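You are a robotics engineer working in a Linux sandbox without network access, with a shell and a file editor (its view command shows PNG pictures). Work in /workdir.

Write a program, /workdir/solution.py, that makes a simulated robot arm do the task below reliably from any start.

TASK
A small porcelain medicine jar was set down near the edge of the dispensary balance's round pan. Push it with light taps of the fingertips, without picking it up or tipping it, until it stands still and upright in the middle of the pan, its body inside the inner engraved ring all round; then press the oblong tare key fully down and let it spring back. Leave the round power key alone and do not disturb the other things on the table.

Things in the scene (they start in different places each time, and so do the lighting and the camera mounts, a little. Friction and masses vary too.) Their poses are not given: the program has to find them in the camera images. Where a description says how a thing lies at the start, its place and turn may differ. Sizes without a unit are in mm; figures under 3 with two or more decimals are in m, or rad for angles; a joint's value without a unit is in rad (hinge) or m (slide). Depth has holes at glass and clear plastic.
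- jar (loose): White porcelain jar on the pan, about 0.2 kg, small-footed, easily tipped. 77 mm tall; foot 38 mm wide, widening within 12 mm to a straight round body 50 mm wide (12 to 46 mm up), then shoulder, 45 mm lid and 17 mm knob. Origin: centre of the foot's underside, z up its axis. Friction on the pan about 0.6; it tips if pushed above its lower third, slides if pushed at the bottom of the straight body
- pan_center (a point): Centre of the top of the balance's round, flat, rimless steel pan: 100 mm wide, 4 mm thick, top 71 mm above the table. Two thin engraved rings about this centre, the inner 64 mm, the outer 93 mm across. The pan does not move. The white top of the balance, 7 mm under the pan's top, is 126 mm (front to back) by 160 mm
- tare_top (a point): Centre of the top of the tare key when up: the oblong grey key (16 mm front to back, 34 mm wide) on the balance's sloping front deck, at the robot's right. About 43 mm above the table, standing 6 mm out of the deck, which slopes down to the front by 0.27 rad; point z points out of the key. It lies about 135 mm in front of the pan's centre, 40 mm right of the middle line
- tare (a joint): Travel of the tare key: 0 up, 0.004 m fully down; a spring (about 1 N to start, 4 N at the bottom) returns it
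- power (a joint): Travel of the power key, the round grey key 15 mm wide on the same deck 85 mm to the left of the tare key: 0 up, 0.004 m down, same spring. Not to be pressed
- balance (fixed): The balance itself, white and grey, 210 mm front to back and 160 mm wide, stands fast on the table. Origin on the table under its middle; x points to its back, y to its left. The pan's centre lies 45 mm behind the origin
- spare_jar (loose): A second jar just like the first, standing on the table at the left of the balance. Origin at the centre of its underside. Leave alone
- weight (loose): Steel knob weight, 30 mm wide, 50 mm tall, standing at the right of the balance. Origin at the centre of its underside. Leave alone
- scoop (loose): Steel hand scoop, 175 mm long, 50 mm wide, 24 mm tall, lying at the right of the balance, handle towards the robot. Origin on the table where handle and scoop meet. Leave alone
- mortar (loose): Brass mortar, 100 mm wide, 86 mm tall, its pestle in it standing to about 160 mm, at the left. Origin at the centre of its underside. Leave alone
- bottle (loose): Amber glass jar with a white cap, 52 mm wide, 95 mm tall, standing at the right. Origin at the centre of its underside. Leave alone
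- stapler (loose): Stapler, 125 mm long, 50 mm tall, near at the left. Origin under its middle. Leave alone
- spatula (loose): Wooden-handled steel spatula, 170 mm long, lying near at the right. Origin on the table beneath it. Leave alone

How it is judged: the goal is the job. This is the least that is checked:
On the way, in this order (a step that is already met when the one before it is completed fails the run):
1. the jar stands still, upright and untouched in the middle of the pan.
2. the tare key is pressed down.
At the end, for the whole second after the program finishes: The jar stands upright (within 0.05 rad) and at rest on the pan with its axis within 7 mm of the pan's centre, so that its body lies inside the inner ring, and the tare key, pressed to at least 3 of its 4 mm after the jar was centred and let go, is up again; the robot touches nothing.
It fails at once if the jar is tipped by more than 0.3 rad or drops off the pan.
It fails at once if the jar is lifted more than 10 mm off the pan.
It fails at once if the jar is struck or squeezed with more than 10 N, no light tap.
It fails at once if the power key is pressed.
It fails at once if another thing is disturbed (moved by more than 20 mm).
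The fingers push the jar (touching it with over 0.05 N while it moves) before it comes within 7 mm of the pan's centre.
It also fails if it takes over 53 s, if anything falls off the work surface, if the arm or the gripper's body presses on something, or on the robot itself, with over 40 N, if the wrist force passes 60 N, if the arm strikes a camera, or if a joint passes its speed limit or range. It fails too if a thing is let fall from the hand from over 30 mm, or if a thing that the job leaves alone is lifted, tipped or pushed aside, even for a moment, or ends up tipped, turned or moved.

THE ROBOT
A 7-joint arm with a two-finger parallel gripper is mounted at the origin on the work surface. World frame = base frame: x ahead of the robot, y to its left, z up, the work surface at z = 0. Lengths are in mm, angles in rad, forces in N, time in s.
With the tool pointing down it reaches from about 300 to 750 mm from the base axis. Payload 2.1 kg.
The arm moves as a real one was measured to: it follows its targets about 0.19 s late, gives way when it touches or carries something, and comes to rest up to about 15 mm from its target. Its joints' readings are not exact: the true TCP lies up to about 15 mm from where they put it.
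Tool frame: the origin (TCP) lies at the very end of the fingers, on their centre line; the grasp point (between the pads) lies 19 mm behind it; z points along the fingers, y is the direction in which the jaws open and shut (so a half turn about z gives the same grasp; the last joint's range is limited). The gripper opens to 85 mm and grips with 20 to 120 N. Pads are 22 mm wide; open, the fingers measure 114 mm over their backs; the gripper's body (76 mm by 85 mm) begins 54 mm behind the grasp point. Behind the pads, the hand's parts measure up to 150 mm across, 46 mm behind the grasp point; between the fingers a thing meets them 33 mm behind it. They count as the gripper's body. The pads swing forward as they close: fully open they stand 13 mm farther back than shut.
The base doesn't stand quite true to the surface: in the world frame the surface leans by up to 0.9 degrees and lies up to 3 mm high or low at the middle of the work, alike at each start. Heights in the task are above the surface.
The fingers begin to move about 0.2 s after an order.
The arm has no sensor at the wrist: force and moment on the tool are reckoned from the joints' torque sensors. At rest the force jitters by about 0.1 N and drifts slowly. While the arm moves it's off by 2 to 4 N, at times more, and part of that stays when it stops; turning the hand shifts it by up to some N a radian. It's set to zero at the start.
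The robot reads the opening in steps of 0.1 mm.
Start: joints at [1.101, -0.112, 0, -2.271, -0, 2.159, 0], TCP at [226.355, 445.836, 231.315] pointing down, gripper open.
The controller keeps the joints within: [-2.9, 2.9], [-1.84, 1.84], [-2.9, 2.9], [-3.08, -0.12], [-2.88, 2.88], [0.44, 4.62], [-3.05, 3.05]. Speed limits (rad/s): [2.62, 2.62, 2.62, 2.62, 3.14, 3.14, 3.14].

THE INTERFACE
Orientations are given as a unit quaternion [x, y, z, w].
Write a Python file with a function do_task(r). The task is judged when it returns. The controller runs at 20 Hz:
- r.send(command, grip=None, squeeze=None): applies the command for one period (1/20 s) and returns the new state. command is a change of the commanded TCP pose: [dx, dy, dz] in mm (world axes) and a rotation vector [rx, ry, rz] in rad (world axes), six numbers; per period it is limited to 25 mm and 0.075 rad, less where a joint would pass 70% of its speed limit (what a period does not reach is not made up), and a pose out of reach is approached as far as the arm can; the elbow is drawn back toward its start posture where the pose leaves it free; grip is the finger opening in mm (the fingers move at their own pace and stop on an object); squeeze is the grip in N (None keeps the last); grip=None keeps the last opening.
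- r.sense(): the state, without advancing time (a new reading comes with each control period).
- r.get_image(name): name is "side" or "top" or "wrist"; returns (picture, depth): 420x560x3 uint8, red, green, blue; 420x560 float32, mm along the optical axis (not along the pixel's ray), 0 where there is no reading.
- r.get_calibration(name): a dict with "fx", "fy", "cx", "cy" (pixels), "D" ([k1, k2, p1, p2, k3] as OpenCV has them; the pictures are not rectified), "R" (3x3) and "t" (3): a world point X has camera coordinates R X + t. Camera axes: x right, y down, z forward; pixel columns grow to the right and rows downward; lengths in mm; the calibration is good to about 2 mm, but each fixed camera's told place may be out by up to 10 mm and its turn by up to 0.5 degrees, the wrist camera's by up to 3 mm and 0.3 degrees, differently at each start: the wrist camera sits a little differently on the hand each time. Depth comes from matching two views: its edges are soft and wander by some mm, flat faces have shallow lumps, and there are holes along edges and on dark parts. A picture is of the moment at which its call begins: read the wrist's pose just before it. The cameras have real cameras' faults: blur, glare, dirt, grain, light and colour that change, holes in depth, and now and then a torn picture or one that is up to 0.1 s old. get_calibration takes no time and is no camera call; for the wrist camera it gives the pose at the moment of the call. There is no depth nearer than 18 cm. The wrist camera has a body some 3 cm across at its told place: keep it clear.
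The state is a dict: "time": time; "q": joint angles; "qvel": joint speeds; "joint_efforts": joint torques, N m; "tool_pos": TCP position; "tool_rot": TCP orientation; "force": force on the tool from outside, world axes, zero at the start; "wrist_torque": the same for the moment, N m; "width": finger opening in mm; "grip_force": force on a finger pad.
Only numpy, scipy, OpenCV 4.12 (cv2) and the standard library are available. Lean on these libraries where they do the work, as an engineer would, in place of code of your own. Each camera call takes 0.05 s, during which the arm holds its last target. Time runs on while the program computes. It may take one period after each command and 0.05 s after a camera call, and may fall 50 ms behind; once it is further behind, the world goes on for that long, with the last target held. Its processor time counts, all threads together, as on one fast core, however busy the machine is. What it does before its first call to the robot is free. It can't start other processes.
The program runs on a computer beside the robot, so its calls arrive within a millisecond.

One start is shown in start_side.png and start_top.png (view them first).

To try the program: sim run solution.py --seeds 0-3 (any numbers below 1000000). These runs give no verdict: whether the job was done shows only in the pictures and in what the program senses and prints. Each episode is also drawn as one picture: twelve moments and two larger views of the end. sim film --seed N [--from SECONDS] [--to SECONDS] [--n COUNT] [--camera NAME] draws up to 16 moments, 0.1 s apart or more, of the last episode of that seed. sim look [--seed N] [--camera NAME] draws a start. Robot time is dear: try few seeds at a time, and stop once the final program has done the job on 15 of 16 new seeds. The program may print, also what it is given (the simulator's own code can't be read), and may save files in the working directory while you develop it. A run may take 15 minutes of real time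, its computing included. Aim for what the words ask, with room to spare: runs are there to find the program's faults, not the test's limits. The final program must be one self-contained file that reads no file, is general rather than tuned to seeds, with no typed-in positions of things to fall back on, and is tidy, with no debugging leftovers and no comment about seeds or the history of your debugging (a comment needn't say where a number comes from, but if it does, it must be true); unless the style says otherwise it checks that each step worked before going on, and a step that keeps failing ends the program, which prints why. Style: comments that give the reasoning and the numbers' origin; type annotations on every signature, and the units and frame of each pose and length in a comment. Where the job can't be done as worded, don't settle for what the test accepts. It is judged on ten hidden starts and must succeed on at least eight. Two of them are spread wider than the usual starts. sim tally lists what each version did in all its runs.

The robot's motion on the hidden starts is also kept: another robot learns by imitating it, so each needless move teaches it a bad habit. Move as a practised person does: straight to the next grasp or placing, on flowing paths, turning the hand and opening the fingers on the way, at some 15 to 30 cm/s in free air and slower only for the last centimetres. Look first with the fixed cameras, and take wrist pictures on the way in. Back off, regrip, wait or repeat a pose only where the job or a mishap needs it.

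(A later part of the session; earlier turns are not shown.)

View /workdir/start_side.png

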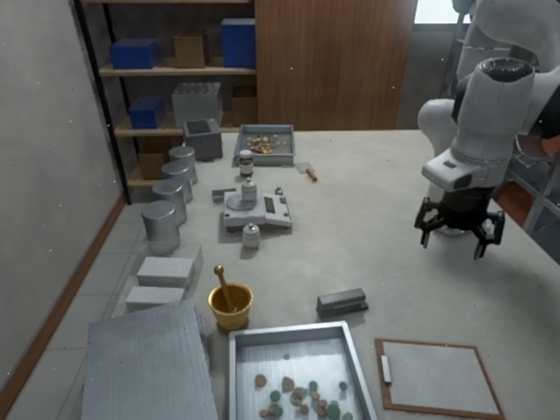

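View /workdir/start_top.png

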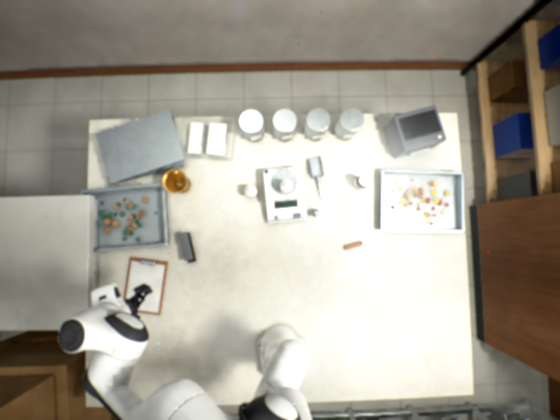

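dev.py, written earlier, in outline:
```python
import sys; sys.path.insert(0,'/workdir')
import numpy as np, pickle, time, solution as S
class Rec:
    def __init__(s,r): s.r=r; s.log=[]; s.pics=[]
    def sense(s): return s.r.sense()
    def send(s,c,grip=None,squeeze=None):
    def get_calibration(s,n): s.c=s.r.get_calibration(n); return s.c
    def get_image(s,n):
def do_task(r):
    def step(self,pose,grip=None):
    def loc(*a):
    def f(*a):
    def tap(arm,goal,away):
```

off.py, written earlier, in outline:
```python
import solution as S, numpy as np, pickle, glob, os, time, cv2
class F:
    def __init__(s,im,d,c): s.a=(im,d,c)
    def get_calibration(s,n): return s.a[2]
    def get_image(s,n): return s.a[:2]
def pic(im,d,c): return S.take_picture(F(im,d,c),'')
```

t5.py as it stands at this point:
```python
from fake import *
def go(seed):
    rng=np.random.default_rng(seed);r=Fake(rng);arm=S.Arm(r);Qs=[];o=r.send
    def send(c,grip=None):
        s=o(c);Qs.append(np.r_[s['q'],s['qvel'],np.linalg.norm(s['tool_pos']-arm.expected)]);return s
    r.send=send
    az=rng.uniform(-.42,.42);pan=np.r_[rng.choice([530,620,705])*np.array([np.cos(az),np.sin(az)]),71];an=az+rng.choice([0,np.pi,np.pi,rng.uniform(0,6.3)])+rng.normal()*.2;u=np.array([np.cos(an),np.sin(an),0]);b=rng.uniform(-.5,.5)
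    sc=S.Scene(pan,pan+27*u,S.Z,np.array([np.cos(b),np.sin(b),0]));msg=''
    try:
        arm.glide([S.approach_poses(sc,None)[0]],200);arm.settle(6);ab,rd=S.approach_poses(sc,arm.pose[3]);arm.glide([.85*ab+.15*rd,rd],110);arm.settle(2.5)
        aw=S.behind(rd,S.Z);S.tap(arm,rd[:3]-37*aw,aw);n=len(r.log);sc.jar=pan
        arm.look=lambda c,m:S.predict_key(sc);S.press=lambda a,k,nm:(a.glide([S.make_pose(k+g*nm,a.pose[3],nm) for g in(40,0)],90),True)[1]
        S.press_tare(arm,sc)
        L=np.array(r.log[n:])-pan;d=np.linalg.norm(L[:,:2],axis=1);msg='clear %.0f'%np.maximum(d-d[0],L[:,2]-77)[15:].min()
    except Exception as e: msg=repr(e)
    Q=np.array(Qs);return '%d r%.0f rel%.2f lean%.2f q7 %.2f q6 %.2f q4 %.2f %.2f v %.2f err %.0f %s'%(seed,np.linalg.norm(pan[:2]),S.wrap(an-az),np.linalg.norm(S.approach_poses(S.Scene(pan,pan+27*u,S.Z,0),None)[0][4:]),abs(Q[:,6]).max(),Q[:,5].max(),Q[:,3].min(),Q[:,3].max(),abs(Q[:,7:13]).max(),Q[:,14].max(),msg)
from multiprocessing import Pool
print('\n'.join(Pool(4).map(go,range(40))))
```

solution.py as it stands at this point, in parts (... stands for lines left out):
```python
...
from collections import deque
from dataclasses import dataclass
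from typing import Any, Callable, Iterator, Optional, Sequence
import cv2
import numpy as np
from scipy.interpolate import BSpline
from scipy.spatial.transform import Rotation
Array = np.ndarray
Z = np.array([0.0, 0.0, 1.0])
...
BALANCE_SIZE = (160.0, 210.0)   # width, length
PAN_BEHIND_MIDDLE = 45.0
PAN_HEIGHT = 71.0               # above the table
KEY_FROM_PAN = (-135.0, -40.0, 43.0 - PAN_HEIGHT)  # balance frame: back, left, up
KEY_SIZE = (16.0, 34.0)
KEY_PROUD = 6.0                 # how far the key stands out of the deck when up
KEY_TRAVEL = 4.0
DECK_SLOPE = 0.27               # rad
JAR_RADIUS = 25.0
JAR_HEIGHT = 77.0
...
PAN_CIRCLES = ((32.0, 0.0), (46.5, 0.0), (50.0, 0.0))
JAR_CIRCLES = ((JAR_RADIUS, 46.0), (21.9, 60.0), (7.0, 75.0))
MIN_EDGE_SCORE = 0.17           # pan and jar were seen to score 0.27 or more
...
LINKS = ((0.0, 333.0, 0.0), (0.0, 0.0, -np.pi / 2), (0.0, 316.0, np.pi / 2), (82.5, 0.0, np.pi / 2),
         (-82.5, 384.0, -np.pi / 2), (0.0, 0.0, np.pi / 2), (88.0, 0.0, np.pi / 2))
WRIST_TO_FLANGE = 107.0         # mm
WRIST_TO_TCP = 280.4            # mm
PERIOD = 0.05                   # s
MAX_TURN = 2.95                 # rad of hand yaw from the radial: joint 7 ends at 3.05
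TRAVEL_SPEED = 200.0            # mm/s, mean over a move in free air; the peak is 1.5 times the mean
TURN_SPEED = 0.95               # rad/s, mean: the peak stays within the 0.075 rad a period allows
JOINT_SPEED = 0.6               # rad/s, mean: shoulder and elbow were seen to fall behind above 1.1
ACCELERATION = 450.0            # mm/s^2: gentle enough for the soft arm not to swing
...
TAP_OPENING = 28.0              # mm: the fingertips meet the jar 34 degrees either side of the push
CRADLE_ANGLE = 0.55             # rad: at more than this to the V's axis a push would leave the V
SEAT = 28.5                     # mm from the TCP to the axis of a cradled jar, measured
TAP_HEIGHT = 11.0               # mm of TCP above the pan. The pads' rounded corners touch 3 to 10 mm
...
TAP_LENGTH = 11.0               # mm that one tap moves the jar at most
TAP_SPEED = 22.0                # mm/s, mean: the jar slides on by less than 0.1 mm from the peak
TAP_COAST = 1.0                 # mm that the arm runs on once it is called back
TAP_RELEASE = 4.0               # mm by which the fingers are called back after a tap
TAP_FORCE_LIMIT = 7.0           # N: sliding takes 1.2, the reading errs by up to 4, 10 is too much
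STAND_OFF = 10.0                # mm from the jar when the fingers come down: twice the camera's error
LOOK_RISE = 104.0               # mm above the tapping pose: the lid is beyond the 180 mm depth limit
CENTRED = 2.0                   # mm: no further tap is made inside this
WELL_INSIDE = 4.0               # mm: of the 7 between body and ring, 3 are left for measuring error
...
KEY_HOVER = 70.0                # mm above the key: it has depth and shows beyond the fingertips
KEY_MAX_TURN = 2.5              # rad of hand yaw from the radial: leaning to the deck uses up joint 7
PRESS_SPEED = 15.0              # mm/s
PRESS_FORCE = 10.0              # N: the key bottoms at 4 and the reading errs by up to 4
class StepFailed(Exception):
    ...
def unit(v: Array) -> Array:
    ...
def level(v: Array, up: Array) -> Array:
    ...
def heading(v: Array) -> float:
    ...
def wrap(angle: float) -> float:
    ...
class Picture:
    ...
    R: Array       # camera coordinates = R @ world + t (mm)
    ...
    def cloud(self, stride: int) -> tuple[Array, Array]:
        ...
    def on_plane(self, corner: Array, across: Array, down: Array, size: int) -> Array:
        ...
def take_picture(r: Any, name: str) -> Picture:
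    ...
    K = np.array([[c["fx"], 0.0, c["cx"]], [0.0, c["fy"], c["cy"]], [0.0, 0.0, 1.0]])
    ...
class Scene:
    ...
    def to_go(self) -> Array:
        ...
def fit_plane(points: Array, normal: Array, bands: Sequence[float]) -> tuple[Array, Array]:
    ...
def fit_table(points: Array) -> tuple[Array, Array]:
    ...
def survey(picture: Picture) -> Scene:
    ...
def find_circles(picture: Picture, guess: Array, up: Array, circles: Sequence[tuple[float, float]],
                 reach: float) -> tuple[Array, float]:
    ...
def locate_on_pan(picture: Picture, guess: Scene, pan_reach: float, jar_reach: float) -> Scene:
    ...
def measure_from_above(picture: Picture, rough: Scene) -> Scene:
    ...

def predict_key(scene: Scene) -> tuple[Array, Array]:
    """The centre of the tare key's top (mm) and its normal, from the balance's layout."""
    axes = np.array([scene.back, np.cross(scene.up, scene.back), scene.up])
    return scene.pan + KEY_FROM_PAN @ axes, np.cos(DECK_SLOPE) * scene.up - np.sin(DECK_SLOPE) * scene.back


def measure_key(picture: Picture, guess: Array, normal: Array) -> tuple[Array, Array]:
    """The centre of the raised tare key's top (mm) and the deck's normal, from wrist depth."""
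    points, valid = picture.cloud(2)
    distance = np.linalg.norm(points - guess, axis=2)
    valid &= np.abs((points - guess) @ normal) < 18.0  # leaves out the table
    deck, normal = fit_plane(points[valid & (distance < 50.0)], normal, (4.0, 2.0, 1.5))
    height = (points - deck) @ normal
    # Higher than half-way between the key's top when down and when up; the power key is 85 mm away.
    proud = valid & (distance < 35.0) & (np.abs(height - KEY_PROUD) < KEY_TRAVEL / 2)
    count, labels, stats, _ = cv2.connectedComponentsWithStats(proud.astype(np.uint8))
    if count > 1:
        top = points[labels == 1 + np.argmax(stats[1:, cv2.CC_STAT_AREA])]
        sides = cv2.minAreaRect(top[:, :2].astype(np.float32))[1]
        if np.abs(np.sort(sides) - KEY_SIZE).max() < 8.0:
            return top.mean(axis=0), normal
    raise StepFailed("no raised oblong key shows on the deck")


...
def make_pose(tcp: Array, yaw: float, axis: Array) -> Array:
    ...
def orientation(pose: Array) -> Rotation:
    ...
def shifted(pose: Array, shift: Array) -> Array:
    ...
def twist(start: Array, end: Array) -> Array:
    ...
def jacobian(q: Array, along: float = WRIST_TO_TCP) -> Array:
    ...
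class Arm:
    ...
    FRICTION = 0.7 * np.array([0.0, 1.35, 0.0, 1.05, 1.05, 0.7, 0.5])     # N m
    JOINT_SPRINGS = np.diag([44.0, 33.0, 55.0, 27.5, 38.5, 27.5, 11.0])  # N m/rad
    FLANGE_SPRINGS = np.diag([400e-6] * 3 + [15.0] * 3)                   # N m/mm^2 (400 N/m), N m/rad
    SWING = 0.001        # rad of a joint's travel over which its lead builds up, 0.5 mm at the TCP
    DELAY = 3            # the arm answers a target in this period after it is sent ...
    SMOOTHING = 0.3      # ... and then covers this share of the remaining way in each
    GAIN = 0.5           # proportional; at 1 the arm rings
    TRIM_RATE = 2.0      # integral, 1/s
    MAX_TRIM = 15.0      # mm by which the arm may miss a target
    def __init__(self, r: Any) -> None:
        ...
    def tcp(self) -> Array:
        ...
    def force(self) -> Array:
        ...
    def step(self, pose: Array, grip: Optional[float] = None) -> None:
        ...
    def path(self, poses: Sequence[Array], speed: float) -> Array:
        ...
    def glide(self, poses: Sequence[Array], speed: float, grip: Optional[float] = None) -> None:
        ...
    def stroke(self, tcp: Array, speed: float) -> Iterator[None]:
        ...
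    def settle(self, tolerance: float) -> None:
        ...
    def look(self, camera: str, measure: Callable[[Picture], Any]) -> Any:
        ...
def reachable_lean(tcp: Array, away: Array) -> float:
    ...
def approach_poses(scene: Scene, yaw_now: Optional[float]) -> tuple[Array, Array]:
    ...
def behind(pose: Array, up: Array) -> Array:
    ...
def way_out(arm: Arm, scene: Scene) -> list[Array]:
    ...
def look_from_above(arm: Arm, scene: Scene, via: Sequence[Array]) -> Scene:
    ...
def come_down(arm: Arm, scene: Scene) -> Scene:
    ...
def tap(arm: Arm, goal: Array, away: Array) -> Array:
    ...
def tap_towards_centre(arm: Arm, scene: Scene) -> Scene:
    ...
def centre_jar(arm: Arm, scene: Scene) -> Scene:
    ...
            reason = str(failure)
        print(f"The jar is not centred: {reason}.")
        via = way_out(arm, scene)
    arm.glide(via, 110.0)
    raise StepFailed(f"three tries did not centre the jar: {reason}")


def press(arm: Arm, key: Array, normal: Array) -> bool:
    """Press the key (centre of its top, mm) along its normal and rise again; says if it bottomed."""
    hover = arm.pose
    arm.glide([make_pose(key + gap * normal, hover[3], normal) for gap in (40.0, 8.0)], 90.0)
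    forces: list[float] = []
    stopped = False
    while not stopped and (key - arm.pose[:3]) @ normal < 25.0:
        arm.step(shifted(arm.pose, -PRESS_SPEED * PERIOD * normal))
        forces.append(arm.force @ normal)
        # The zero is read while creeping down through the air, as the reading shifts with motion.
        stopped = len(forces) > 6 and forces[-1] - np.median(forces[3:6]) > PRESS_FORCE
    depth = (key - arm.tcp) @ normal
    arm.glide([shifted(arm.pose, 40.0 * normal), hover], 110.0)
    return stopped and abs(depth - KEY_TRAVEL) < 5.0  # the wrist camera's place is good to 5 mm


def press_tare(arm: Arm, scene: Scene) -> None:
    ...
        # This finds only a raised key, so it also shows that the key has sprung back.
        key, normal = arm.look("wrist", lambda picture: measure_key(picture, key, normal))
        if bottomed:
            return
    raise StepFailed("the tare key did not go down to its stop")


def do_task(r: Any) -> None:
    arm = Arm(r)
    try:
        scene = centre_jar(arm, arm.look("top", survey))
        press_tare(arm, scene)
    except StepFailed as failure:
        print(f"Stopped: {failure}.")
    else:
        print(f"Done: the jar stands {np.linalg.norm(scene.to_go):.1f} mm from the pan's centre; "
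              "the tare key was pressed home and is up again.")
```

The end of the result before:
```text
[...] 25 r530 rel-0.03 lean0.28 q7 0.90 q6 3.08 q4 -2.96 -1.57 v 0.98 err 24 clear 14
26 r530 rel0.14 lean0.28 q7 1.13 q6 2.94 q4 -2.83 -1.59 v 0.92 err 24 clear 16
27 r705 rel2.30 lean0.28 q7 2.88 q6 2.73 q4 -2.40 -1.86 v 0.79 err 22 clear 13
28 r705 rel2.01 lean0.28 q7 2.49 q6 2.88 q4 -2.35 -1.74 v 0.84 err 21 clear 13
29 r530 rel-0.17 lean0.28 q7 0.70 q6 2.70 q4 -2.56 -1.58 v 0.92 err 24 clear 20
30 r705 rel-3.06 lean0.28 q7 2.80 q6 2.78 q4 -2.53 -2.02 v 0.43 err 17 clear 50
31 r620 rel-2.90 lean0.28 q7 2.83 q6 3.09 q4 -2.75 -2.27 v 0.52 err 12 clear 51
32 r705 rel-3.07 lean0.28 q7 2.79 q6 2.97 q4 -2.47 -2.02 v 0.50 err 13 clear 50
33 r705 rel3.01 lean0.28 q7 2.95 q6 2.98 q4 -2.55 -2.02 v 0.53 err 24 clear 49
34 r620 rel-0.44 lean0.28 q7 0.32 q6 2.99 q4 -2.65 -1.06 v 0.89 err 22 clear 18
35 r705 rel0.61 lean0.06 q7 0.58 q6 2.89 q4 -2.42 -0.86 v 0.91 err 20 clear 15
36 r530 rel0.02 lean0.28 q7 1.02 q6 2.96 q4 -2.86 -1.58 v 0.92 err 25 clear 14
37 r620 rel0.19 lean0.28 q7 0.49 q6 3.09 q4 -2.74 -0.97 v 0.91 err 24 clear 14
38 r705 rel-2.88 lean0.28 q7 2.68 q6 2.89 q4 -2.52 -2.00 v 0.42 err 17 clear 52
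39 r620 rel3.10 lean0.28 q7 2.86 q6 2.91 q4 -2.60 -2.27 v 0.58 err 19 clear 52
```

```bash
cd /workdir; sim run dev.py --seeds 4-9 | grep -v drawn
```

```text
seed 4: ran (19.35 s)
  peaks (forces smoothed over 0.04 s; joint_speed as a share of its limit): {'wrist_N': 11.9, 'joint_speed': 0.34}
  printed:
     tap t=7.3 togo 26.0 over 0.2 z 11.7..12.7 dF 4.3 lean 0.27
     tap t=8.6 togo 17.4 over -0.3 z 10.8..11.5 dF 4.1 lean 0.27
     tap t=10.3 togo 9.2 over 0.3 z 10.8..11.3 dF 4.5 lean 0.27
     press True lat 1.1 -2.1:0.2 -1.2:1.4 -0.5:1.5 0.2:2.0 0.7:2.6 1.2:2.8 1.6:3.1 2.0:6.6 2.1:10.9 2.1:11.1 2.1:11.3 2.1:11.1
    Done: the jar stands 0.4 mm from the pan's centre; the tare key was pressed home and is up again.
     time 16.1 minscore 0.40 q7max 2.45 pan [606. -96.  76.]
     CHECK edges 1.4 knob-depth 1.1 knob h 76.5
seed 5: ran (17.6 s)
  peaks (forces smoothed over 0.04 s; joint_speed as a share of its limit): {'wrist_N': 11.56, 'joint_speed': 0.56}
  printed:
     tap t=7.2 togo 20.6 over 0.1 z 10.8..12.7 dF 2.7 lean 0.29
     tap t=8.6 togo 7.8 over -0.1 z 10.0..11.7 dF 2.8 lean 0.29
     press True lat 0.8 -2.5:0.1 -1.4:0.6 -0.4:1.6 0.4:2.2 1.1:2.7 1.6:3.0 2.0:3.3 2.5:3.1 2.8:10.6 2.8:10.7 2.8:10.9
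    Done: the jar stands 0.6 mm from the pan's centre; the tare key was pressed home and is up again.
     time 14.1 minscore 0.47 q7max 3.02 pan [623.  63.  78.]
     CHECK edges 1.0 knob-depth 0.4 knob h 76.7
seed 6: ran (18.8 s)
  peaks (forces smoothed over 0.04 s; joint_speed as a share of its limit): {'wrist_N': 11.7, 'joint_speed': 0.35}
  printed:
     tap t=6.8 togo 19.5 over -0.1 z 10.5..12.2 dF 3.8 lean 0.27
     tap t=8.3 togo 10.4 over -0.2 z 9.2..12.8 dF 2.6 lean 0.27
     press True lat 0.8 -2.5:0.7 -1.5:0.5 -0.5:1.1 0.6:0.8 1.6:0.8 2.5:1.7 3.2:2.1 3.7:2.6 4.1:3.2 4.5:3.8 4.8:4.0 5.2:4.2 5.7:4.6 6.0:13.6
    Done: the jar stands 0.4 mm from the pan's centre; the tare key was pressed home and is up again.
     time 15.4 minscore 0.28 q7max 0.85 pan [589.   4.  79.]
     CHECK edges 0.9 knob-depth 0.8 knob h 76.6
seed 7: ran (19.5 s)
  peaks (forces smoothed over 0.04 s; joint_speed as a share of its limit): {'wrist_N': 12.58, 'joint_speed': 0.35}
  printed:
     tap t=7.5 togo 26.2 over -0.6 z 10.9..12.2 dF 2.5 lean 0.29
     tap t=8.6 togo 17.6 over 0.2 z 9.9..10.6 dF 3.7 lean 0.29
     tap t=9.6 togo 8.8 over 0.1 z 9.7..11.2 dF 3.5 lean 0.29
     press True lat 0.5 -2.7:3.2 -1.7:2.4 -0.6:2.5 0.4:2.8 1.4:3.9 2.1:4.3 2.6:4.4 3.0:4.5 3.3:4.4 3.6:4.5 4.0:4.9 4.4:5.5 4.9:12.1 5.0:14.1 5.0:14.1 5.0:14.3
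    Done: the jar stands 0.4 mm from the pan's centre; the tare key was pressed home and is up again.
     time 15.8 minscore 0.45 q7max 1.73 pan [679. -22.  81.]
     CHECK edges 1.1 knob-depth 1.8 knob h 76.6
seed 8: ran (19.1 s)
  peaks (forces smoothed over 0.04 s; joint_speed as a share of its limit): {'wrist_N': 12.25, 'joint_speed': 0.34}
  printed:
     tap t=6.5 togo 20.5 over -0.4 z 10.8..11.6 dF 4.1 lean 0.26
     tap t=7.7 togo 14.0 over -0.6 z 11.3..11.6 dF 2.2 lean 0.26
     tap t=8.9 togo 7.3 over -0.6 z 10.9..11.3 dF 2.7 lean 0.26
     press True lat 0.6 -2.3:-1.4 -1.3:-1.7 -0.3:-1.3 0.6:-0.3 1.5:0.3 2.2:0.4 2.7:1.0 3.2:0.9 3.5:1.3 3.9:1.8 4.3:7.8 4.4:10.0
    Done: the jar stands 0.6 mm from the pan's centre; the tare key was pressed home and is up again.
     time 15.7 minscore 0.43 q7max 0.63 pan [570. 109.  76.]
     CHECK edges 0.8 knob-depth 0.7 knob h 76.7
seed 9: ran (17.35 s)
  peaks (forces smoothed over 0.04 s; joint_speed as a share of its limit): {'wrist_N': 11.76, 'joint_speed': 0.39}
  printed:
     tap t=6.7 togo 20.5 over 0.3 z 10.4..14.2 dF 2.7 lean 0.30
     tap t=8.0 togo 8.5 over -0.1 z 9.9..11.8 dF 2.4 lean 0.30
     press True lat 0.6 -2.3:0.2 -1.3:0.4 -0.3:-0.1 0.7:1.1 1.5:1.3 2.0:2.0 2.4:2.4 2.7:2.8 3.0:2.6 3.4:3.1 3.8:3.5 4.3:5.0 4.5:11.6
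    Done: the jar stands 0.6 mm from the pan's centre; the tare key was pressed home and is up again.
     time 13.9 minscore 0.41 q7max 2.91 pan [659. -19.  81.]
     CHECK edges 0.7 knob-depth 1.4 knob h 76.7
6 run
```

```bash
cd /workdir; cat > t6.py <<'E'
import pickle,numpy as np,glob,sys
np.set_printoptions(precision=2,suppress=True,linewidth=200)
for f in sorted(glob.glob('data/run*'))[-int(sys.argv[1]):]:
    log=pickle.load(open(f,'rb'))[0]; Q=np.array([l[0]['q'] for l in log])
    if abs(Q[:,6]).max()>2.8:
        print(f)
        for l in log[::8]: p=l[2][0]; print('%.1f'%l[0]['time'],p[:3].round(),'rel %.2f'%(p[3]-np.arctan2(p[1],p[0])),l[0]['q'],abs(l[0]['qvel']).max().round(2))
E
python3 t6.py 6
```

```text
data/run_1799213822015.pkl
0.1 [227. 446. 232.] rel -0.00 [ 1.1  -0.11 -0.   -2.27  0.    2.16 -0.  ] 0.0
0.5 [239. 431. 230.] rel -0.10 [ 1.1  -0.11 -0.   -2.28  0.    2.16  0.04] 0.25
0.9 [267. 396. 226.] rel -0.33 [ 1.05 -0.15 -0.02 -2.33 -0.01  2.19  0.21] 0.6
1.3 [307. 346. 220.] rel -0.64 [ 0.96 -0.21 -0.04 -2.41 -0.03  2.24  0.5 ] 0.8
1.7 [354. 287. 213.] rel -1.00 [ 0.82 -0.26 -0.06 -2.5  -0.03  2.31  0.84] 0.9
2.1 [405. 223. 206.] rel -1.39 [ 0.67 -0.29 -0.09 -2.55 -0.03  2.38  1.21] 0.92
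2.5 [455. 161. 199.] rel -1.78 [ 0.52 -0.27 -0.11 -2.57 -0.01  2.46  1.57] 0.84
2.9 [499. 106. 192.] rel -2.14 [ 0.39 -0.2  -0.15 -2.53  0.06  2.53  1.89] 0.71
3.3 [534.  63. 187.] rel -2.43 [ 0.3  -0.12 -0.17 -2.47  0.15  2.56  2.14] 0.54
3.7 [554.  37. 184.] rel -2.61 [ 0.24 -0.04 -0.19 -2.4   0.22  2.57  2.32] 0.33
4.1 [558.  32. 184.] rel -2.64 [ 0.21 -0.01 -0.19 -2.36  0.25  2.57  2.4 ] 0.06
4.5 [566.  28. 170.] rel -2.59 [ 0.19 -0.   -0.17 -2.36  0.26  2.57  2.39] 0.25
5.0 [574.  26. 122.] rel -2.56 [ 0.15  0.09 -0.13 -2.35  0.35  2.65  2.25] 0.32
5.3 [577.  27.  90.] rel -2.55 [ 0.11  0.19 -0.08 -2.35  0.42  2.75  2.17] 0.2
5.8 [577.  27.  89.] rel -2.55 [ 0.08  0.23 -0.05 -2.33  0.43  2.76  2.16] 0.06
6.2 [583.  31.  89.] rel -2.56 [ 0.07  0.24 -0.03 -2.32  0.43  2.76  2.16] 0.04
6.6 [592.  38.  89.] rel -2.57 [ 0.07  0.26 -0.02 -2.3   0.42  2.76  2.18] 0.08
7.0 [591.  37.  89.] rel -2.57 [ 0.05  0.27 -0.   -2.28  0.41  2.76  2.19] 0.09
7.5 [591.  38.  89.] rel -2.57 [ 0.02  0.27  0.03 -2.28  0.41  2.76  2.19] 0.0
7.8 [598.  45.  89.] rel -2.58 [ 0.02  0.27  0.04 -2.28  0.38  2.76  2.22] 0.09
8.2 [597.  44.  89.] rel -2.58 [ 0.02  0.28  0.04 -2.26  0.37  2.76  2.23] 0.01
8.7 [592.  41.  91.] rel -2.58 [-0.01  0.28  0.06 -2.27  0.37  2.76  2.23] 0.03
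9.1 [545.  51. 102.] rel -2.55 [ 0.01  0.23  0.05 -2.34  0.28  2.79  2.29] 0.64
9.5 [501.  66. 110.] rel -2.53 [ 0.1   0.08  0.01 -2.52 -0.04  2.83  2.58] 0.82
9.9 [469.  78. 115.] rel -2.52 [ 0.13 -0.02  0.02 -2.62 -0.32  2.82  2.81] 0.5
10.3 [465.  80. 116.] rel -2.52 [ 0.13 -0.08  0.05 -2.67 -0.41  2.8   2.91] 0.04
10.8 [469.  81.  96.] rel -2.52 [ 0.12 -0.08  0.05 -2.67 -0.45  2.81  2.94] 0.26
11.2 [479.  80.  61.] rel -2.52 [ 0.35  0.02 -0.21 -2.67 -0.53  2.91  3.  ] 1.26
11.6 [481.  79.  53.] rel -2.51 [ 0.54  0.11 -0.4  -2.64 -0.53  2.97  3.01] 0.11
11.9 [482.  78.  48.] rel -2.51 [ 0.55  0.14 -0.41 -2.63 -0.53  2.99  3.02] 0.07
12.3 [484.  78.  42.] rel -2.51 [ 0.55  0.17 -0.41 -2.62 -0.53  3.01  3.02] 0.04
12.8 [482.  79.  50.] rel -2.51 [ 0.55  0.17 -0.41 -2.62 -0.53  3.01  3.02] 0.0
13.2 [471.  80.  91.] rel -2.52 [ 0.56  0.11 -0.41 -2.62 -0.53  2.95  3.02] 0.4
13.6 [465.  80. 116.] rel -2.52 [ 0.55 -0.05 -0.38 -2.65 -0.53  2.8   3.01] 0.28
13.9 [465.  80. 116.] rel -2.52 [ 0.5  -0.08 -0.33 -2.67 -0.53  2.78  2.99] 0.14
data/run_1799213835977.pkl
0.1 [227. 446. 232.] rel 0.00 [ 1.1  -0.11 -0.   -2.27 -0.    2.16  0.  ] 0.0
0.5 [251. 419. 229.] rel 0.17 [ 1.1  -0.11 -0.02 -2.28 -0.01  2.16 -0.05] 0.38
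0.9 [305. 358. 223.] rel 0.55 [ 1.05 -0.16 -0.08 -2.34 -0.06  2.17 -0.3 ] 0.79
1.3 [377. 277. 215.] rel 1.08 [ 0.97 -0.2  -0.18 -2.41 -0.14  2.22 -0.68] 1.09
1.7 [455. 189. 206.] rel 1.63 [ 0.85 -0.2  -0.29 -2.44 -0.24  2.29 -1.14] 1.21
2.1 [527. 109. 198.] rel 2.11 [ 0.73 -0.13 -0.39 -2.4  -0.27  2.39 -1.63] 1.2
2.5 [581.  48. 192.] rel 2.45 [ 0.6  -0.01 -0.42 -2.31 -0.26  2.47 -2.06] 0.92
2.9 [605.  21. 189.] rel 2.60 [ 0.49  0.09 -0.41 -2.22 -0.21  2.52 -2.34] 0.39
3.3 [606.  20. 189.] rel 2.60 [ 0.44  0.12 -0.36 -2.19 -0.21  2.52 -2.39] 0.12
3.8 [603.  12. 176.] rel 2.67 [ 0.39  0.12 -0.32 -2.2  -0.21  2.53 -2.42] 0.23
4.2 [603.   4. 129.] rel 2.74 [ 0.32  0.15 -0.29 -2.27 -0.21  2.67 -2.51] 0.38
4.5 [605.   2.  92.] rel 2.75 [ 0.28  0.25 -0.25 -2.28 -0.2   2.79 -2.53] 0.22
5.0 [605.   2.  90.] rel 2.75 [ 0.26  0.29 -0.24 -2.28 -0.2   2.83 -2.53] 0.03
5.4 [608.   1.  90.] rel 2.75 [ 0.25  0.29 -0.23 -2.28 -0.2   2.83 -2.53] 0.05
5.8 [618.  -3.  91.] rel 2.76 [ 0.23  0.3  -0.21 -2.26 -0.2   2.82 -2.53] 0.07
6.2 [624.  -6.  91.] rel 2.76 [ 0.2   0.32 -0.19 -2.22 -0.2   2.81 -2.54] 0.06
6.6 [620.  -4.  91.] rel 2.76 [ 0.2   0.33 -0.19 -2.22 -0.2   2.81 -2.55] 0.02
7.0 [628.  -6.  91.] rel 2.76 [ 0.19  0.33 -0.18 -2.22 -0.2   2.81 -2.55] 0.05
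7.5 [633.  -7.  91.] rel 2.76 [ 0.17  0.34 -0.17 -2.19 -0.2   2.8  -2.55] 0.07
7.8 [629.  -5.  91.] rel 2.76 [ 0.17  0.35 -0.17 -2.19 -0.2   2.8  -2.55] 0.01
8.3 [619.  -1. 105.] rel 2.76 [ 0.17  0.34 -0.17 -2.19 -0.2   2.8  -2.55] 0.09
8.7 [605.  -2. 166.] rel 2.74 [ 0.18  0.23 -0.16 -2.22 -0.2   2.72 -2.54] 0.4
9.1 [549. -53. 185.] rel 2.59 [ 0.13  0.05 -0.16 -2.32 -0.1   2.65 -2.56] 0.54
9.5 [516. -85. 141.] rel 2.52 [ 0.06 -0.06 -0.21 -2.5   0.13  2.7  -2.66] 0.57
9.9 [514. -86. 118.] rel 2.51 [ 0.05  0.01 -0.22 -2.55  0.29  2.82 -2.77] 0.17
10.3 [515. -87. 114.] rel 2.51 [ 0.03  0.02 -0.19 -2.55  0.29  2.83 -2.78] 0.05
10.8 [523. -88.  81.] rel 2.51 [-0.01  0.07 -0.15 -2.54  0.36  2.87 -2.83] 0.32
11.2 [530. -88.  58.] rel 2.51 [-0.07  0.19 -0.06 -2.51  0.44  2.94 -2.9 ] 0.23
11.6 [531. -87.  53.] rel 2.51 [-0.11  0.22 -0.02 -2.49  0.45  2.96 -2.91] 0.11
11.9 [533. -87.  47.] rel 2.51 [-0.15  0.24  0.02 -2.48  0.45  2.98 -2.91] 0.09
12.3 [535. -87.  41.] rel 2.51 [-0.19  0.26  0.06 -2.48  0.45  2.99 -2.91] 0.08
12.8 [531. -87.  55.] rel 2.51 [-0.21  0.26  0.07 -2.48  0.45  3.   -2.91] 0.03
13.2 [519. -87.  97.] rel 2.51 [-0.21  0.19  0.06 -2.49  0.38  2.94 -2.86] 0.37
13.6 [514. -86. 118.] rel 2.51 [-0.21  0.05  0.04 -2.54  0.33  2.85 -2.81] 0.2
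```

```bash
cd /workdir; sed -i 's/^KEY_MAX_TURN = 2.5 .*/KEY_MAX_TURN = 1.9              # rad of hand yaw from the radial: leaning to the deck costs joint 7\n#                                 up to 0.9 more, as the wrist is then nearly straight/' solution.py
sed -i "s/n=len(r.log);sc.jar=pan/n=len(r.log);sc.jar=pan;pq=abs(np.array(Qs)[:,6]).max()/; s/msg='clear %.0f'%/msg='pushq7 %.2f '%pq+'clear %.0f'%/; s/rng.choice(\[0,np.pi,np.pi,rng.uniform(0,6.3)\])+rng.normal()\*.2/np.pi+rng.normal()*.4/; s/\[530,620,705\]/[530,570,650]/; s/range(40)/range(60)/" t5.py; OMP_NUM_THREADS=1 python3 t5.py | sort -k6 -n | tail -22
```

```text
4 r530 rel-3.05 lean0.28 q7 2.79 q6 3.09 q4 -3.00 -2.27 v 1.07 err 13 pushq7 2.79 clear 52
7 r530 rel-2.95 lean0.28 q7 2.79 q6 3.00 q4 -2.96 -2.27 v 1.01 err 13 pushq7 2.79 clear 42
3 r530 rel-3.05 lean0.28 q7 2.80 q6 3.17 q4 -3.02 -2.27 v 1.29 err 13 pushq7 2.80 clear 55
55 r650 rel-2.96 lean0.28 q7 2.80 q6 2.87 q4 -2.73 -2.23 v 0.57 err 18 pushq7 2.80 clear 56
1 r530 rel-3.13 lean0.28 q7 2.81 q6 3.17 q4 -3.00 -2.27 v 1.34 err 15 pushq7 2.81 clear 54
22 r530 rel-2.95 lean0.28 q7 2.81 q6 3.49 q4 -3.02 -2.27 v 25.93 err 87 pushq7 2.81 clear 55
23 r650 rel-3.02 lean0.28 q7 2.81 q6 3.00 q4 -2.63 -2.23 v 0.57 err 13 pushq7 2.81 clear 56
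40 r650 rel-3.06 lean0.28 q7 2.81 q6 3.03 q4 -2.62 -2.23 v 0.42 err 14 pushq7 2.81 clear 56
26 r530 rel-3.12 lean0.28 q7 2.82 q6 3.16 q4 -3.02 -2.27 v 1.26 err 15 pushq7 2.82 clear 55
38 r650 rel-3.11 lean0.28 q7 2.82 q6 2.98 q4 -2.62 -2.22 v 0.60 err 16 pushq7 2.82 clear 56
39 r570 rel-3.07 lean0.28 q7 2.82 q6 3.10 q4 -2.90 -2.27 v 1.20 err 12 pushq7 2.82 clear 56
5 r530 rel-3.03 lean0.28 q7 2.82 q6 3.11 q4 -2.98 -2.27 v 0.97 err 16 pushq7 2.82 clear 55
6 r570 rel-3.03 lean0.28 q7 2.82 q6 3.04 q4 -2.82 -2.27 v 0.92 err 14 pushq7 2.82 clear 56
45 r570 rel3.13 lean0.28 q7 2.83 q6 2.96 q4 -2.71 -2.27 v 0.72 err 26 pushq7 2.83 clear 16
46 r570 rel-3.10 lean0.28 q7 2.83 q6 3.15 q4 -2.89 -2.27 v 1.00 err 15 pushq7 2.83 clear 56
47 r570 rel-3.14 lean0.28 q7 2.83 q6 3.00 q4 -2.78 -2.27 v 0.79 err 15 pushq7 2.83 clear 54
53 r650 rel3.00 lean0.28 q7 2.86 q6 2.88 q4 -2.53 -2.23 v 0.49 err 18 pushq7 2.86 clear 56
20 r650 rel3.12 lean0.28 q7 2.91 q6 3.00 q4 -2.62 -2.23 v 0.50 err 24 pushq7 2.91 clear 55
58 r650 rel3.05 lean0.28 q7 2.92 q6 3.05 q4 -2.64 -2.23 v 0.49 err 24 pushq7 2.92 clear 55
27 r650 rel2.95 lean0.28 q7 2.94 q6 3.05 q4 -2.65 -2.23 v 0.46 err 24 pushq7 2.94 clear 56
30 r650 rel3.14 lean0.28 q7 2.94 q6 2.95 q4 -2.56 -2.23 v 0.41 err 24 pushq7 2.94 clear 56
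52 r650 rel3.01 lean0.28 q7 2.94 q6 2.97 q4 -2.60 -2.23 v 0.50 err 24 pushq7 2.94 clear 53
```

```bash
cd /workdir; python3 - <<'E'
s=open('solution.py').read()
a=s.index('def press(arm'); b=s.index('def do_task')
s=s[:a]+'''def press(arm: Arm, key: Array, axis: Array) -> bool:
    """Press the key (centre of its top, mm) against the unit vector axis and rise again.

    Says whether it bottomed: a firm stop was felt, and at the depth where the key's stop is.
    """
    hover = arm.pose
    arm.glide([make_pose(key + gap * axis, hover[3], axis) for gap in (40.0, 8.0)], 90.0)
    forces: list[float] = []
    stopped = False
    while not stopped and (key - arm.pose[:3]) @ axis < 25.0:
        arm.step(shifted(arm.pose, -PRESS_SPEED * PERIOD * axis))
        forces.append(arm.force @ axis)
        # The zero is read while creeping down through the air, as the reading shifts with motion.
        stopped = len(forces) > 6 and forces[-1] - np.median(forces[3:6]) > PRESS_FORCE
    depth = (key - arm.tcp) @ axis
    arm.glide([shifted(arm.pose, 40.0 * axis), hover], 110.0)
    return stopped and abs(depth - KEY_TRAVEL) < 5.0  # the wrist camera's place is good to 5 mm


def press_tare(arm: Arm, scene: Scene) -> None:
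    """Go from the jar to the tare key, press it home and see that it has come up again.

    The shut fingers lean half-way to square with the deck. A fingertip that overhangs the key by
    6 mm then dips 0.8 mm of the 2 that are left when the key is down, and the elbow stays off its
    limit if the balance is near. The yaw does not matter to the key, so the hand keeps what it can.
    """
    key, normal = predict_key(scene)
    axis = unit(normal + scene.up)
    yaw = float(np.clip(arm.pose[3], heading(key) - KEY_MAX_TURN, heading(key) + KEY_MAX_TURN))
    hover = make_pose(key + KEY_HOVER * axis, yaw, axis)
    back_off, lifted = way_out(arm, scene)
    if behind(arm.pose, scene.up) @ unit(level(key - arm.tcp, scene.up)) > 0.5:
        via = [back_off]  # the way leads off from the jar: no need to climb over it
    else:
        via = [back_off, lifted, shifted(hover, (lifted[2] - hover[2]) * Z)]
    arm.glide([*via, hover], 150.0, grip=0.0)
    arm.settle(4.0)
    key = arm.look("wrist", lambda picture: measure_key(picture, key, normal))
    for _ in range(2):
        bottomed = press(arm, key, axis)
        arm.settle(4.0)
        # This finds only a raised key, so it also shows that the key has sprung back.
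        key = arm.look("wrist", lambda picture: measure_key(picture, key, normal))
        if bottomed:
            return
    raise StepFailed("the tare key did not go down to its stop")


'''+s[b:]
s=s.replace('''normal: Array) -> tuple[Array, Array]:
    """The centre of the raised tare key's top (mm) and the deck's normal, from wrist depth."""''','''normal: Array) -> Array:
    """The centre of the raised tare key's top (mm), from wrist depth near the guess."""''').replace("return top.mean(axis=0), normal","return top.mean(axis=0)")
s=s.replace("KEY_MAX_TURN = 1.9 ","KEY_MAX_TURN = 2.2 ").replace('''leaning to the deck costs joint 7
#                                 up to 0.9 more, as the wrist is then nearly straight''','''at the key the wrist is nearly
#                                 straight, and joint 7 may have to turn 0.5 more than the hand''')
open('solution.py','w').write(s)
E
sed -i "s/arm.look=lambda c,m:S.predict_key(sc)/arm.look=lambda c,m:S.predict_key(sc)[0]/; s/msg='pushq7 %.2f '%pq/msg='pushq7 %.2f key %.2f '%(pq,abs(Qs[-1][6]))/" t5.py; OMP_NUM_THREADS=1 python3 t5.py >o.txt; for k in 10 13 15 19; do sort -k$k -n o.txt | (head -1; ); sort -k$k -n o.txt| tail -2; echo; done; sort -k21 -n o.txt | head -2
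```

```bash
cd /workdir; sim run dev.py --seeds 10-17 | grep -v drawn
```

```text
12 r530 rel3.13 lean0.28 q7 2.73 q6 3.00 q4 -2.90 -2.27 v 0.46 err 20 pushq7 2.73 key 2.04 clear 53
35 r650 rel2.90 lean0.28 q7 2.78 q6 2.87 q4 -2.45 -2.22 v 0.35 err 21 pushq7 2.78 key 2.33 clear 48
53 r650 rel3.00 lean0.28 q7 2.86 q6 2.87 q4 -2.44 -2.23 v 0.33 err 18 pushq7 2.86 key 2.04 clear 51

53 r650 rel3.00 lean0.28 q7 2.86 q6 2.87 q4 -2.44 -2.23 v 0.33 err 18 pushq7 2.86 key 2.04 clear 51
29 r530 rel3.00 lean0.28 q7 2.74 q6 3.00 q4 -2.82 -2.27 v 0.65 err 26 pushq7 2.74 key 2.51 clear 17
14 r650 rel-2.08 lean0.28 q7 2.28 q6 2.80 q4 -2.55 -1.99 v 0.70 err 24 pushq7 1.64 key 2.28 clear 17

13 r530 rel-2.97 lean0.28 q7 2.78 q6 2.99 q4 -2.88 -2.27 v 0.43 err 12 pushq7 2.78 key 2.17 clear 50
29 r530 rel3.00 lean0.28 q7 2.74 q6 3.00 q4 -2.82 -2.27 v 0.65 err 26 pushq7 2.74 key 2.51 clear 17
45 r570 rel3.13 lean0.28 q7 2.83 q6 2.96 q4 -2.66 -2.27 v 0.63 err 26 pushq7 2.83 key 2.46 clear 18

0 r570 rel2.89 lean0.28 q7 2.69 q6 2.95 q4 -2.72 -2.27 v 0.41 err 24 pushq7 2.69 key 1.96 clear 52
16 r530 rel2.57 lean0.28 q7 2.52 q6 2.84 q4 -2.72 -2.27 v 0.59 err 25 pushq7 2.07 key 2.52 clear 16
25 r530 rel3.05 lean0.28 q7 2.73 q6 3.00 q4 -2.80 -2.27 v 0.64 err 26 pushq7 2.73 key 2.52 clear 18

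15 r530 rel2.90 lean0.28 q7 2.62 q6 2.98 q4 -2.75 -2.27 v 0.62 err 25 pushq7 2.62 key 2.47 clear 16
16 r530 rel2.57 lean0.28 q7 2.52 q6 2.84 q4 -2.72 -2.27 v 0.59 err 25 pushq7 2.07 key 2.52 clear 16
```

```text
seed 10: ran (18.75 s)
  peaks (forces smoothed over 0.04 s; joint_speed as a share of its limit): {'wrist_N': 10.11, 'joint_speed': 0.34}
  printed:
     tap t=7.0 togo 24.4 over -0.1 z 10.4..13.7 dF 2.9 lean 0.30
     tap t=8.3 togo 16.4 over -0.5 z 9.9..11.7 dF 1.9 lean 0.30
     tap t=9.8 togo 9.0 over -0.8 z 10.4..11.5 dF 2.1 lean 0.30
     press True lat 0.7 -2.4:3.5 -1.6:3.7 -1.1:4.0 -0.7:4.5 -0.3:4.9 0.1:5.4 0.5:5.6 1.0:6.1 1.3:12.0 1.3:12.1 1.3:12.0
    Done: the jar stands 1.1 mm from the pan's centre; the tare key was pressed home and is up again.
     time 15.4 minscore 0.38 q7max 2.20 pan [632. -90.  77.]
     CHECK edges 2.0 knob-depth 0.5 knob h 76.7
seed 11: ran (19.9 s)
  peaks (forces smoothed over 0.04 s; joint_speed as a share of its limit): {'wrist_N': 12.26, 'joint_speed': 0.28}
  printed:
     tap t=7.8 togo 23.1 over 0.2 z 10.9..12.9 dF 2.6 lean 0.29
     tap t=9.2 togo 16.3 over 0.0 z 10.3..11.7 dF 2.4 lean 0.29
     tap t=10.6 togo 8.6 over -0.2 z 9.5..12.1 dF 4.7 lean 0.29
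     press True lat 0.6 -2.8:-0.0 -1.8:0.4 -0.9:1.4 -0.2:2.2 0.3:2.9 0.6:3.2 0.9:3.7 1.2:4.0 1.5:4.2 2.0:4.4 2.6:5.2 2.9:10.7 2.9:10.6 2.9:10.6 2.9:10.6 3.0:11.5
    Done: the jar stands 0.0 mm from the pan's centre; the tare key was pressed home and is up again.
     time 16.6 minscore 0.39 q7max 2.64 pan [ 656. -119.   79.]
     CHECK edges 1.0 knob-depth 1.0 knob h 76.5
seed 12: ran (18.95 s)
  peaks (forces smoothed over 0.04 s; joint_speed as a share of its limit): {'wrist_N': 10.05, 'joint_speed': 0.29}
  printed:
     tap t=7.2 togo 28.0 over 0.3 z 11.0..13.8 dF 2.8 lean 0.28
     tap t=8.6 togo 18.4 over 0.0 z 10.3..12.0 dF 2.6 lean 0.28
     tap t=10.0 togo 9.3 over -0.2 z 10.0..11.9 dF 2.9 lean 0.28
     press True lat 0.5 -2.7:1.6 -1.7:1.5 -0.7:1.7 0.3:3.0 1.0:3.2 1.6:3.5 2.0:3.9 2.2:4.3 2.5:4.7 2.9:5.3 3.3:5.5 3.8:5.9 4.4:6.9 4.6:12.3
    Done: the jar stands 0.4 mm from the pan's centre; the tare key was pressed home and is up again.
     time 15.6 minscore 0.40 q7max 2.38 pan [648. 107.  80.]
     CHECK edges 0.6 knob-depth 1.4 knob h 76.8
seed 13: ran (18.45 s)
  peaks (forces smoothed over 0.04 s; joint_speed as a share of its limit): {'wrist_N': 10.69, 'joint_speed': 0.29}
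  printed:
     tap t=7.0 togo 23.3 over -0.8 z 10.4..12.6 dF 2.1 lean 0.30
     tap t=8.1 togo 14.5 over 0.0 z 10.0..11.6 dF 1.8 lean 0.30
     tap t=9.1 togo 6.9 over 0.1 z 10.0..11.3 dF 1.3 lean 0.30
     press True lat 0.6 -2.9:2.8 -1.9:3.1 -0.8:3.1 0.1:3.5 0.8:4.3 1.3:4.9 1.6:5.1 1.9:5.2 2.2:5.5 2.5:5.8 2.9:6.0 3.5:6.6 4.1:7.0 4.4:13.5 4.4:13.6 4.4:13.5
    Done: the jar stands 0.4 mm from the pan's centre; the tare key was pressed home and is up again.
     time 15.1 minscore 0.37 q7max 2.18 pan [650.  33.  81.]
     CHECK edges 1.7 knob-depth 0.4 knob h 76.8
seed 14: ran (17.1 s)
  peaks (forces smoothed over 0.04 s; joint_speed as a share of its limit): {'wrist_N': 11.01, 'joint_speed': 0.48}
  printed:
     tap t=5.8 togo 24.8 over 0.6 z 10.5..13.0 dF 3.3 lean 0.30
     tap t=7.1 togo 14.9 over -0.3 z 9.7..12.2 dF 2.8 lean 0.30
     tap t=8.4 togo 7.9 over -0.5 z 9.7..12.3 dF 2.2 lean 0.30
     press True lat 0.3 -2.7:-1.4 -1.7:-1.5 -0.8:-2.0 0.0:-0.2 0.7:-0.3 1.2:0.1 1.7:0.5 2.1:0.7 2.5:1.4 2.9:1.4 3.4:1.7 3.8:8.1 3.8:8.8 3.8:8.9 3.8:9.0 3.8:8.9
    Done: the jar stands 0.6 mm from the pan's centre; the tare key was pressed home and is up again.
     time 13.8 minscore 0.30 q7max 2.41 pan [561. 134.  79.]
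     CHECK edges 1.8 knob-depth 0.9 knob h 76.7
seed 15: ran (21.05 s)
  peaks (forces smoothed over 0.04 s; joint_speed as a share of its limit): {'wrist_N': 13.73, 'joint_speed': 0.34}
  printed:
     tap t=7.0 togo 24.9 over -0.3 z 10.9..11.9 dF 2.4 lean 0.25
     tap t=8.2 togo 18.4 over -0.2 z 11.1..11.7 dF 2.4 lean 0.25
     tap t=9.4 togo 11.2 over -0.5 z 10.9..11.2 dF 1.8 lean 0.25
     tap t=10.8 togo 6.0 over -0.6 z 10.9..11.1 dF 1.4 lean 0.25
     press True lat 0.1 -2.9:2.2 -2.0:2.2 -1.0:2.1 -0.1:2.6 0.8:2.0 1.6:3.7 2.3:4.1 2.8:4.8 3.3:5.2 3.6:5.1 4.0:5.3 4.5:5.4 4.9:5.2 5.5:7.5 5.7:12.3 5.7:11.9
    Done: the jar stands 0.9 mm from the pan's centre; the tare key was pressed home and is up again.
     time 17.7 minscore 0.26 q7max 1.05 pan [584. -69.  78.]
     CHECK edges 2.3 knob-depth 1.8 knob h 76.5
seed 16: ran (17.2 s)
  peaks (forces smoothed over 0.04 s; joint_speed as a share of its limit): {'wrist_N': 10.78, 'joint_speed': 0.37}
  printed:
     tap t=6.5 togo 20.2 over 0.3 z 10.5..12.6 dF 3.8 lean 0.29
     tap t=7.9 togo 10.1 over -0.8 z 9.7..12.4 dF 1.8 lean 0.29
     press True lat 0.2 -2.1:-0.1 -1.1:-0.7 -0.1:-0.2 0.8:0.6 1.5:0.6 2.1:1.4 2.5:2.3 2.9:2.8 3.2:2.8 3.6:3.5 4.0:4.2 4.6:4.2 5.1:7.9 5.2:10.9 5.2:11.1 5.2:11.2
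    Done: the jar stands 1.1 mm from the pan's centre; the tare key was pressed home and is up again.
     time 13.9 minscore 0.31 q7max 2.15 pan [620.  45.  81.]
     CHECK edges 1.3 knob-depth 0.7 knob h 76.6
seed 17: ran (19.55 s)
  peaks (forces smoothed over 0.04 s; joint_speed as a share of its limit): {'wrist_N': 14.26, 'joint_speed': 0.35}
  printed:
     tap t=7.0 togo 24.6 over 0.3 z 10.6..13.0 dF 3.9 lean 0.30
     tap t=8.3 togo 13.2 over -0.2 z 9.4..11.5 dF 3.8 lean 0.30
     tap t=9.7 togo 6.6 over -0.4 z 9.4..11.9 dF 3.1 lean 0.30
     press True lat 0.6 -2.8:1.9 -1.8:2.1 -0.8:2.2 0.2:2.3 1.1:2.8 1.8:3.2 2.3:3.9 2.6:4.5 2.9:4.4 3.2:4.3 3.5:4.4 3.9:4.7 4.5:4.9 5.1:5.1 5.4:10.7 5.4:10.7
    Done: the jar stands 0.6 mm from the pan's centre; the tare key was pressed home and is up again.
     time 16.1 minscore 0.45 q7max 2.86 pan [ 613. -198.   83.]
     CHECK edges 1.5 knob-depth 0.3 knob h 76.6
8 run
```

```bash
cd /workdir; cat > dev_lean.py <<'E'
import sys; sys.path.insert(0,'/workdir')
import dev, solution as S
def do_task(r):
    S.reachable_lean=lambda *a:0.06
    dev.do_task(r)
E
cat > dev_retry.py <<'E'
import sys; sys.path.insert(0,'/workdir')
import dev, solution as S
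def do_task(r):
    o=S.tap; n=[0]
    def tap(arm,goal,away):
        n[0]+=1
        if n[0]==2:
            o(arm,goal-away*17,away); raise S.StepFailed('forced overshoot')
        return o(arm,goal,away)
    S.tap=tap
    dev.do_task(r)
E
cat > t7.py <<'E'
from off import *
for f in sorted(glob.glob('data/run*'))[-14:]:
    log,pics,scs=pickle.load(open(f,'rb')); out=[]
    for i,sc in scs:
        P=pic(*pics[i][1:4]); t=S.find_circles(P,sc['jar'],sc['up'],S.JAR_CIRCLES,2)[1]
        fl=max(S.find_circles(P,sc['jar']+np.array([np.cos(a),np.sin(a),0])*12,sc['up'],S.JAR_CIRCLES,6)[1] for a in np.arange(8)*np.pi/4)
        tp=S.find_circles(P,sc['pan'],sc['up'],S.PAN_CIRCLES,2)[1]
        fp=max(S.find_circles(P,sc['pan']+np.array([np.cos(a),np.sin(a),0])*12,sc['up'],S.PAN_CIRCLES,6)[1] for a in np.arange(8)*np.pi/4)
        out.append('%.2f/%.2f p%.2f/%.2f'%(t,fl,tp,fp))
    print(' | '.join(out))
E
python3 t7.py; sim run dev_lean.py --seeds 15-15 ; sim run dev_retry.py --seeds 9-9
```

```text
0.61/0.29 p0.59/0.40 | 0.53/0.27 p0.54/0.37 | 0.55/0.31 p0.49/0.33 | 0.58/0.32 p0.47/0.32
0.35/0.28 p0.51/0.33 | 0.28/0.19 p0.45/0.26 | 0.34/0.24 p0.46/0.28 | 0.34/0.22 p0.44/0.26
0.57/0.25 p0.57/0.33 | 0.47/0.28 p0.50/0.32 | 0.51/0.36 p0.51/0.35 | 0.53/0.37 p0.48/0.33 | 0.53/0.38 p0.45/0.30
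0.42/0.24 p0.53/0.33 | 0.40/0.23 p0.50/0.30 | 0.44/0.25 p0.49/0.31 | 0.46/0.30 p0.50/0.33 | 0.48/0.31 p0.45/0.30
0.43/0.31 p0.54/0.33 | 0.49/0.23 p0.49/0.25 | 0.47/0.22 p0.44/0.25 | 0.49/0.24 p0.41/0.23
0.54/0.29 p0.56/0.36 | 0.48/0.28 p0.53/0.35 | 0.49/0.29 p0.49/0.31 | 0.49/0.28 p0.46/0.30 | 0.49/0.30 p0.43/0.28
0.37/0.26 p0.56/0.33 | 0.37/0.23 p0.50/0.27 | 0.40/0.24 p0.46/0.26 | 0.39/0.23 p0.44/0.25 | 0.40/0.28 p0.41/0.23
0.43/0.26 p0.59/0.35 | 0.38/0.23 p0.50/0.29 | 0.39/0.23 p0.50/0.29 | 0.43/0.29 p0.48/0.29 | 0.44/0.30 p0.47/0.29
0.46/0.17 p0.50/0.36 | 0.42/0.20 p0.47/0.28 | 0.41/0.26 p0.48/0.30 | 0.41/0.26 p0.46/0.29 | 0.40/0.26 p0.44/0.28
0.39/0.24 p0.56/0.38 | 0.39/0.24 p0.47/0.30 | 0.39/0.23 p0.47/0.29 | 0.39/0.26 p0.46/0.27 | 0.39/0.30 p0.43/0.28
0.47/0.27 p0.55/0.39 | 0.31/0.23 p0.49/0.30 | 0.40/0.25 p0.45/0.27 | 0.39/0.25 p0.40/0.25
0.42/0.23 p0.55/0.34 | 0.30/0.20 p0.47/0.26 | 0.38/0.25 p0.44/0.23 | 0.39/0.20 p0.46/0.23 | 0.43/0.21 p0.42/0.24
0.45/0.30 p0.57/0.36 | 0.50/0.26 p0.50/0.29 | 0.53/0.25 p0.51/0.30 | 0.53/0.28 p0.48/0.31 | 0.54/0.30 p0.47/0.29
0.26/0.18 p0.52/0.32 | 0.36/0.26 p0.46/0.28 | 0.35/0.22 p0.48/0.31 | 0.33/0.27 p0.45/0.28 | 0.35/0.29 p0.44/0.28 | 0.36/0.26 p0.44/0.28
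seed 15: ran (19.8 s)
  peaks (forces smoothed over 0.04 s; joint_speed as a share of its limit): {'wrist_N': 10.75, 'joint_speed': 0.35}
  printed:
     tap t=7.0 togo 24.4 over -0.7 z 10.8..11.6 dF 2.1 lean 0.04
     tap t=8.4 togo 18.1 over -0.3 z 10.6..11.9 dF 1.6 lean 0.04
     tap t=10.2 togo 10.8 over -0.7 z 10.6..12.0 dF 2.1 lean 0.04
     press True lat 0.5 -3.0:1.4 -2.0:1.4 -1.0:1.2 -0.1:1.1 0.8:1.5 1.6:2.7 2.3:3.4 2.8:3.6 3.2:3.7 3.6:4.3 4.0:4.7 4.4:5.1 4.9:5.2 5.5:8.4 5.7:12.3 5.7:12.2
    Done: the jar stands 0.8 mm from the pan's centre; the tare key was pressed home and is up again.
     time 16.4 minscore 0.28 q7max 0.98 pan [585. -67.  79.]
     CHECK edges 2.9 knob-depth 2.0 knob h 76.4
seed 15 drawn, picture: /workdir/pics/film_43_15.png
1 run
seed 9: ran (31.65 s)
  peaks (forces smoothed over 0.04 s; joint_speed as a share of its limit): {'wrist_N': 14.02, 'joint_speed': 0.41}
  printed:
     tap t=6.7 togo 20.5 over 0.3 z 10.4..14.2 dF 2.7 lean 0.30
    The jar is not centred: forced overshoot.
    The jar is not centred: it is still 16.7 mm off.
     tap t=19.4 togo 17.0 over 0.1 z 10.2..12.3 dF 5.1 lean 0.17
     tap t=20.8 togo 8.1 over 0.0 z 9.4..12.9 dF 2.0 lean 0.17
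     press True lat 0.3 -3.0:0.4 -2.0:0.0 -1.0:0.0 -0.1:1.1 0.5:1.6 0.9:2.0 1.3:2.4 1.6:2.7 1.9:2.7 2.2:2.8 2.7:2.8 3.3:3.1 3.7:9.5 3.7:9.2 3.6:9.1 3.7:9.1
    Done: the jar stands 0.0 mm from the pan's centre; the tare key was pressed home and is up again.
     time 28.2 minscore 0.30 q7max 2.81 pan [661. -22.  78.]
     CHECK edges 0.8 knob-depth 0.7 knob h 76.8
seed 9 drawn, picture: /workdir/pics/film_44_9.png
1 run
```

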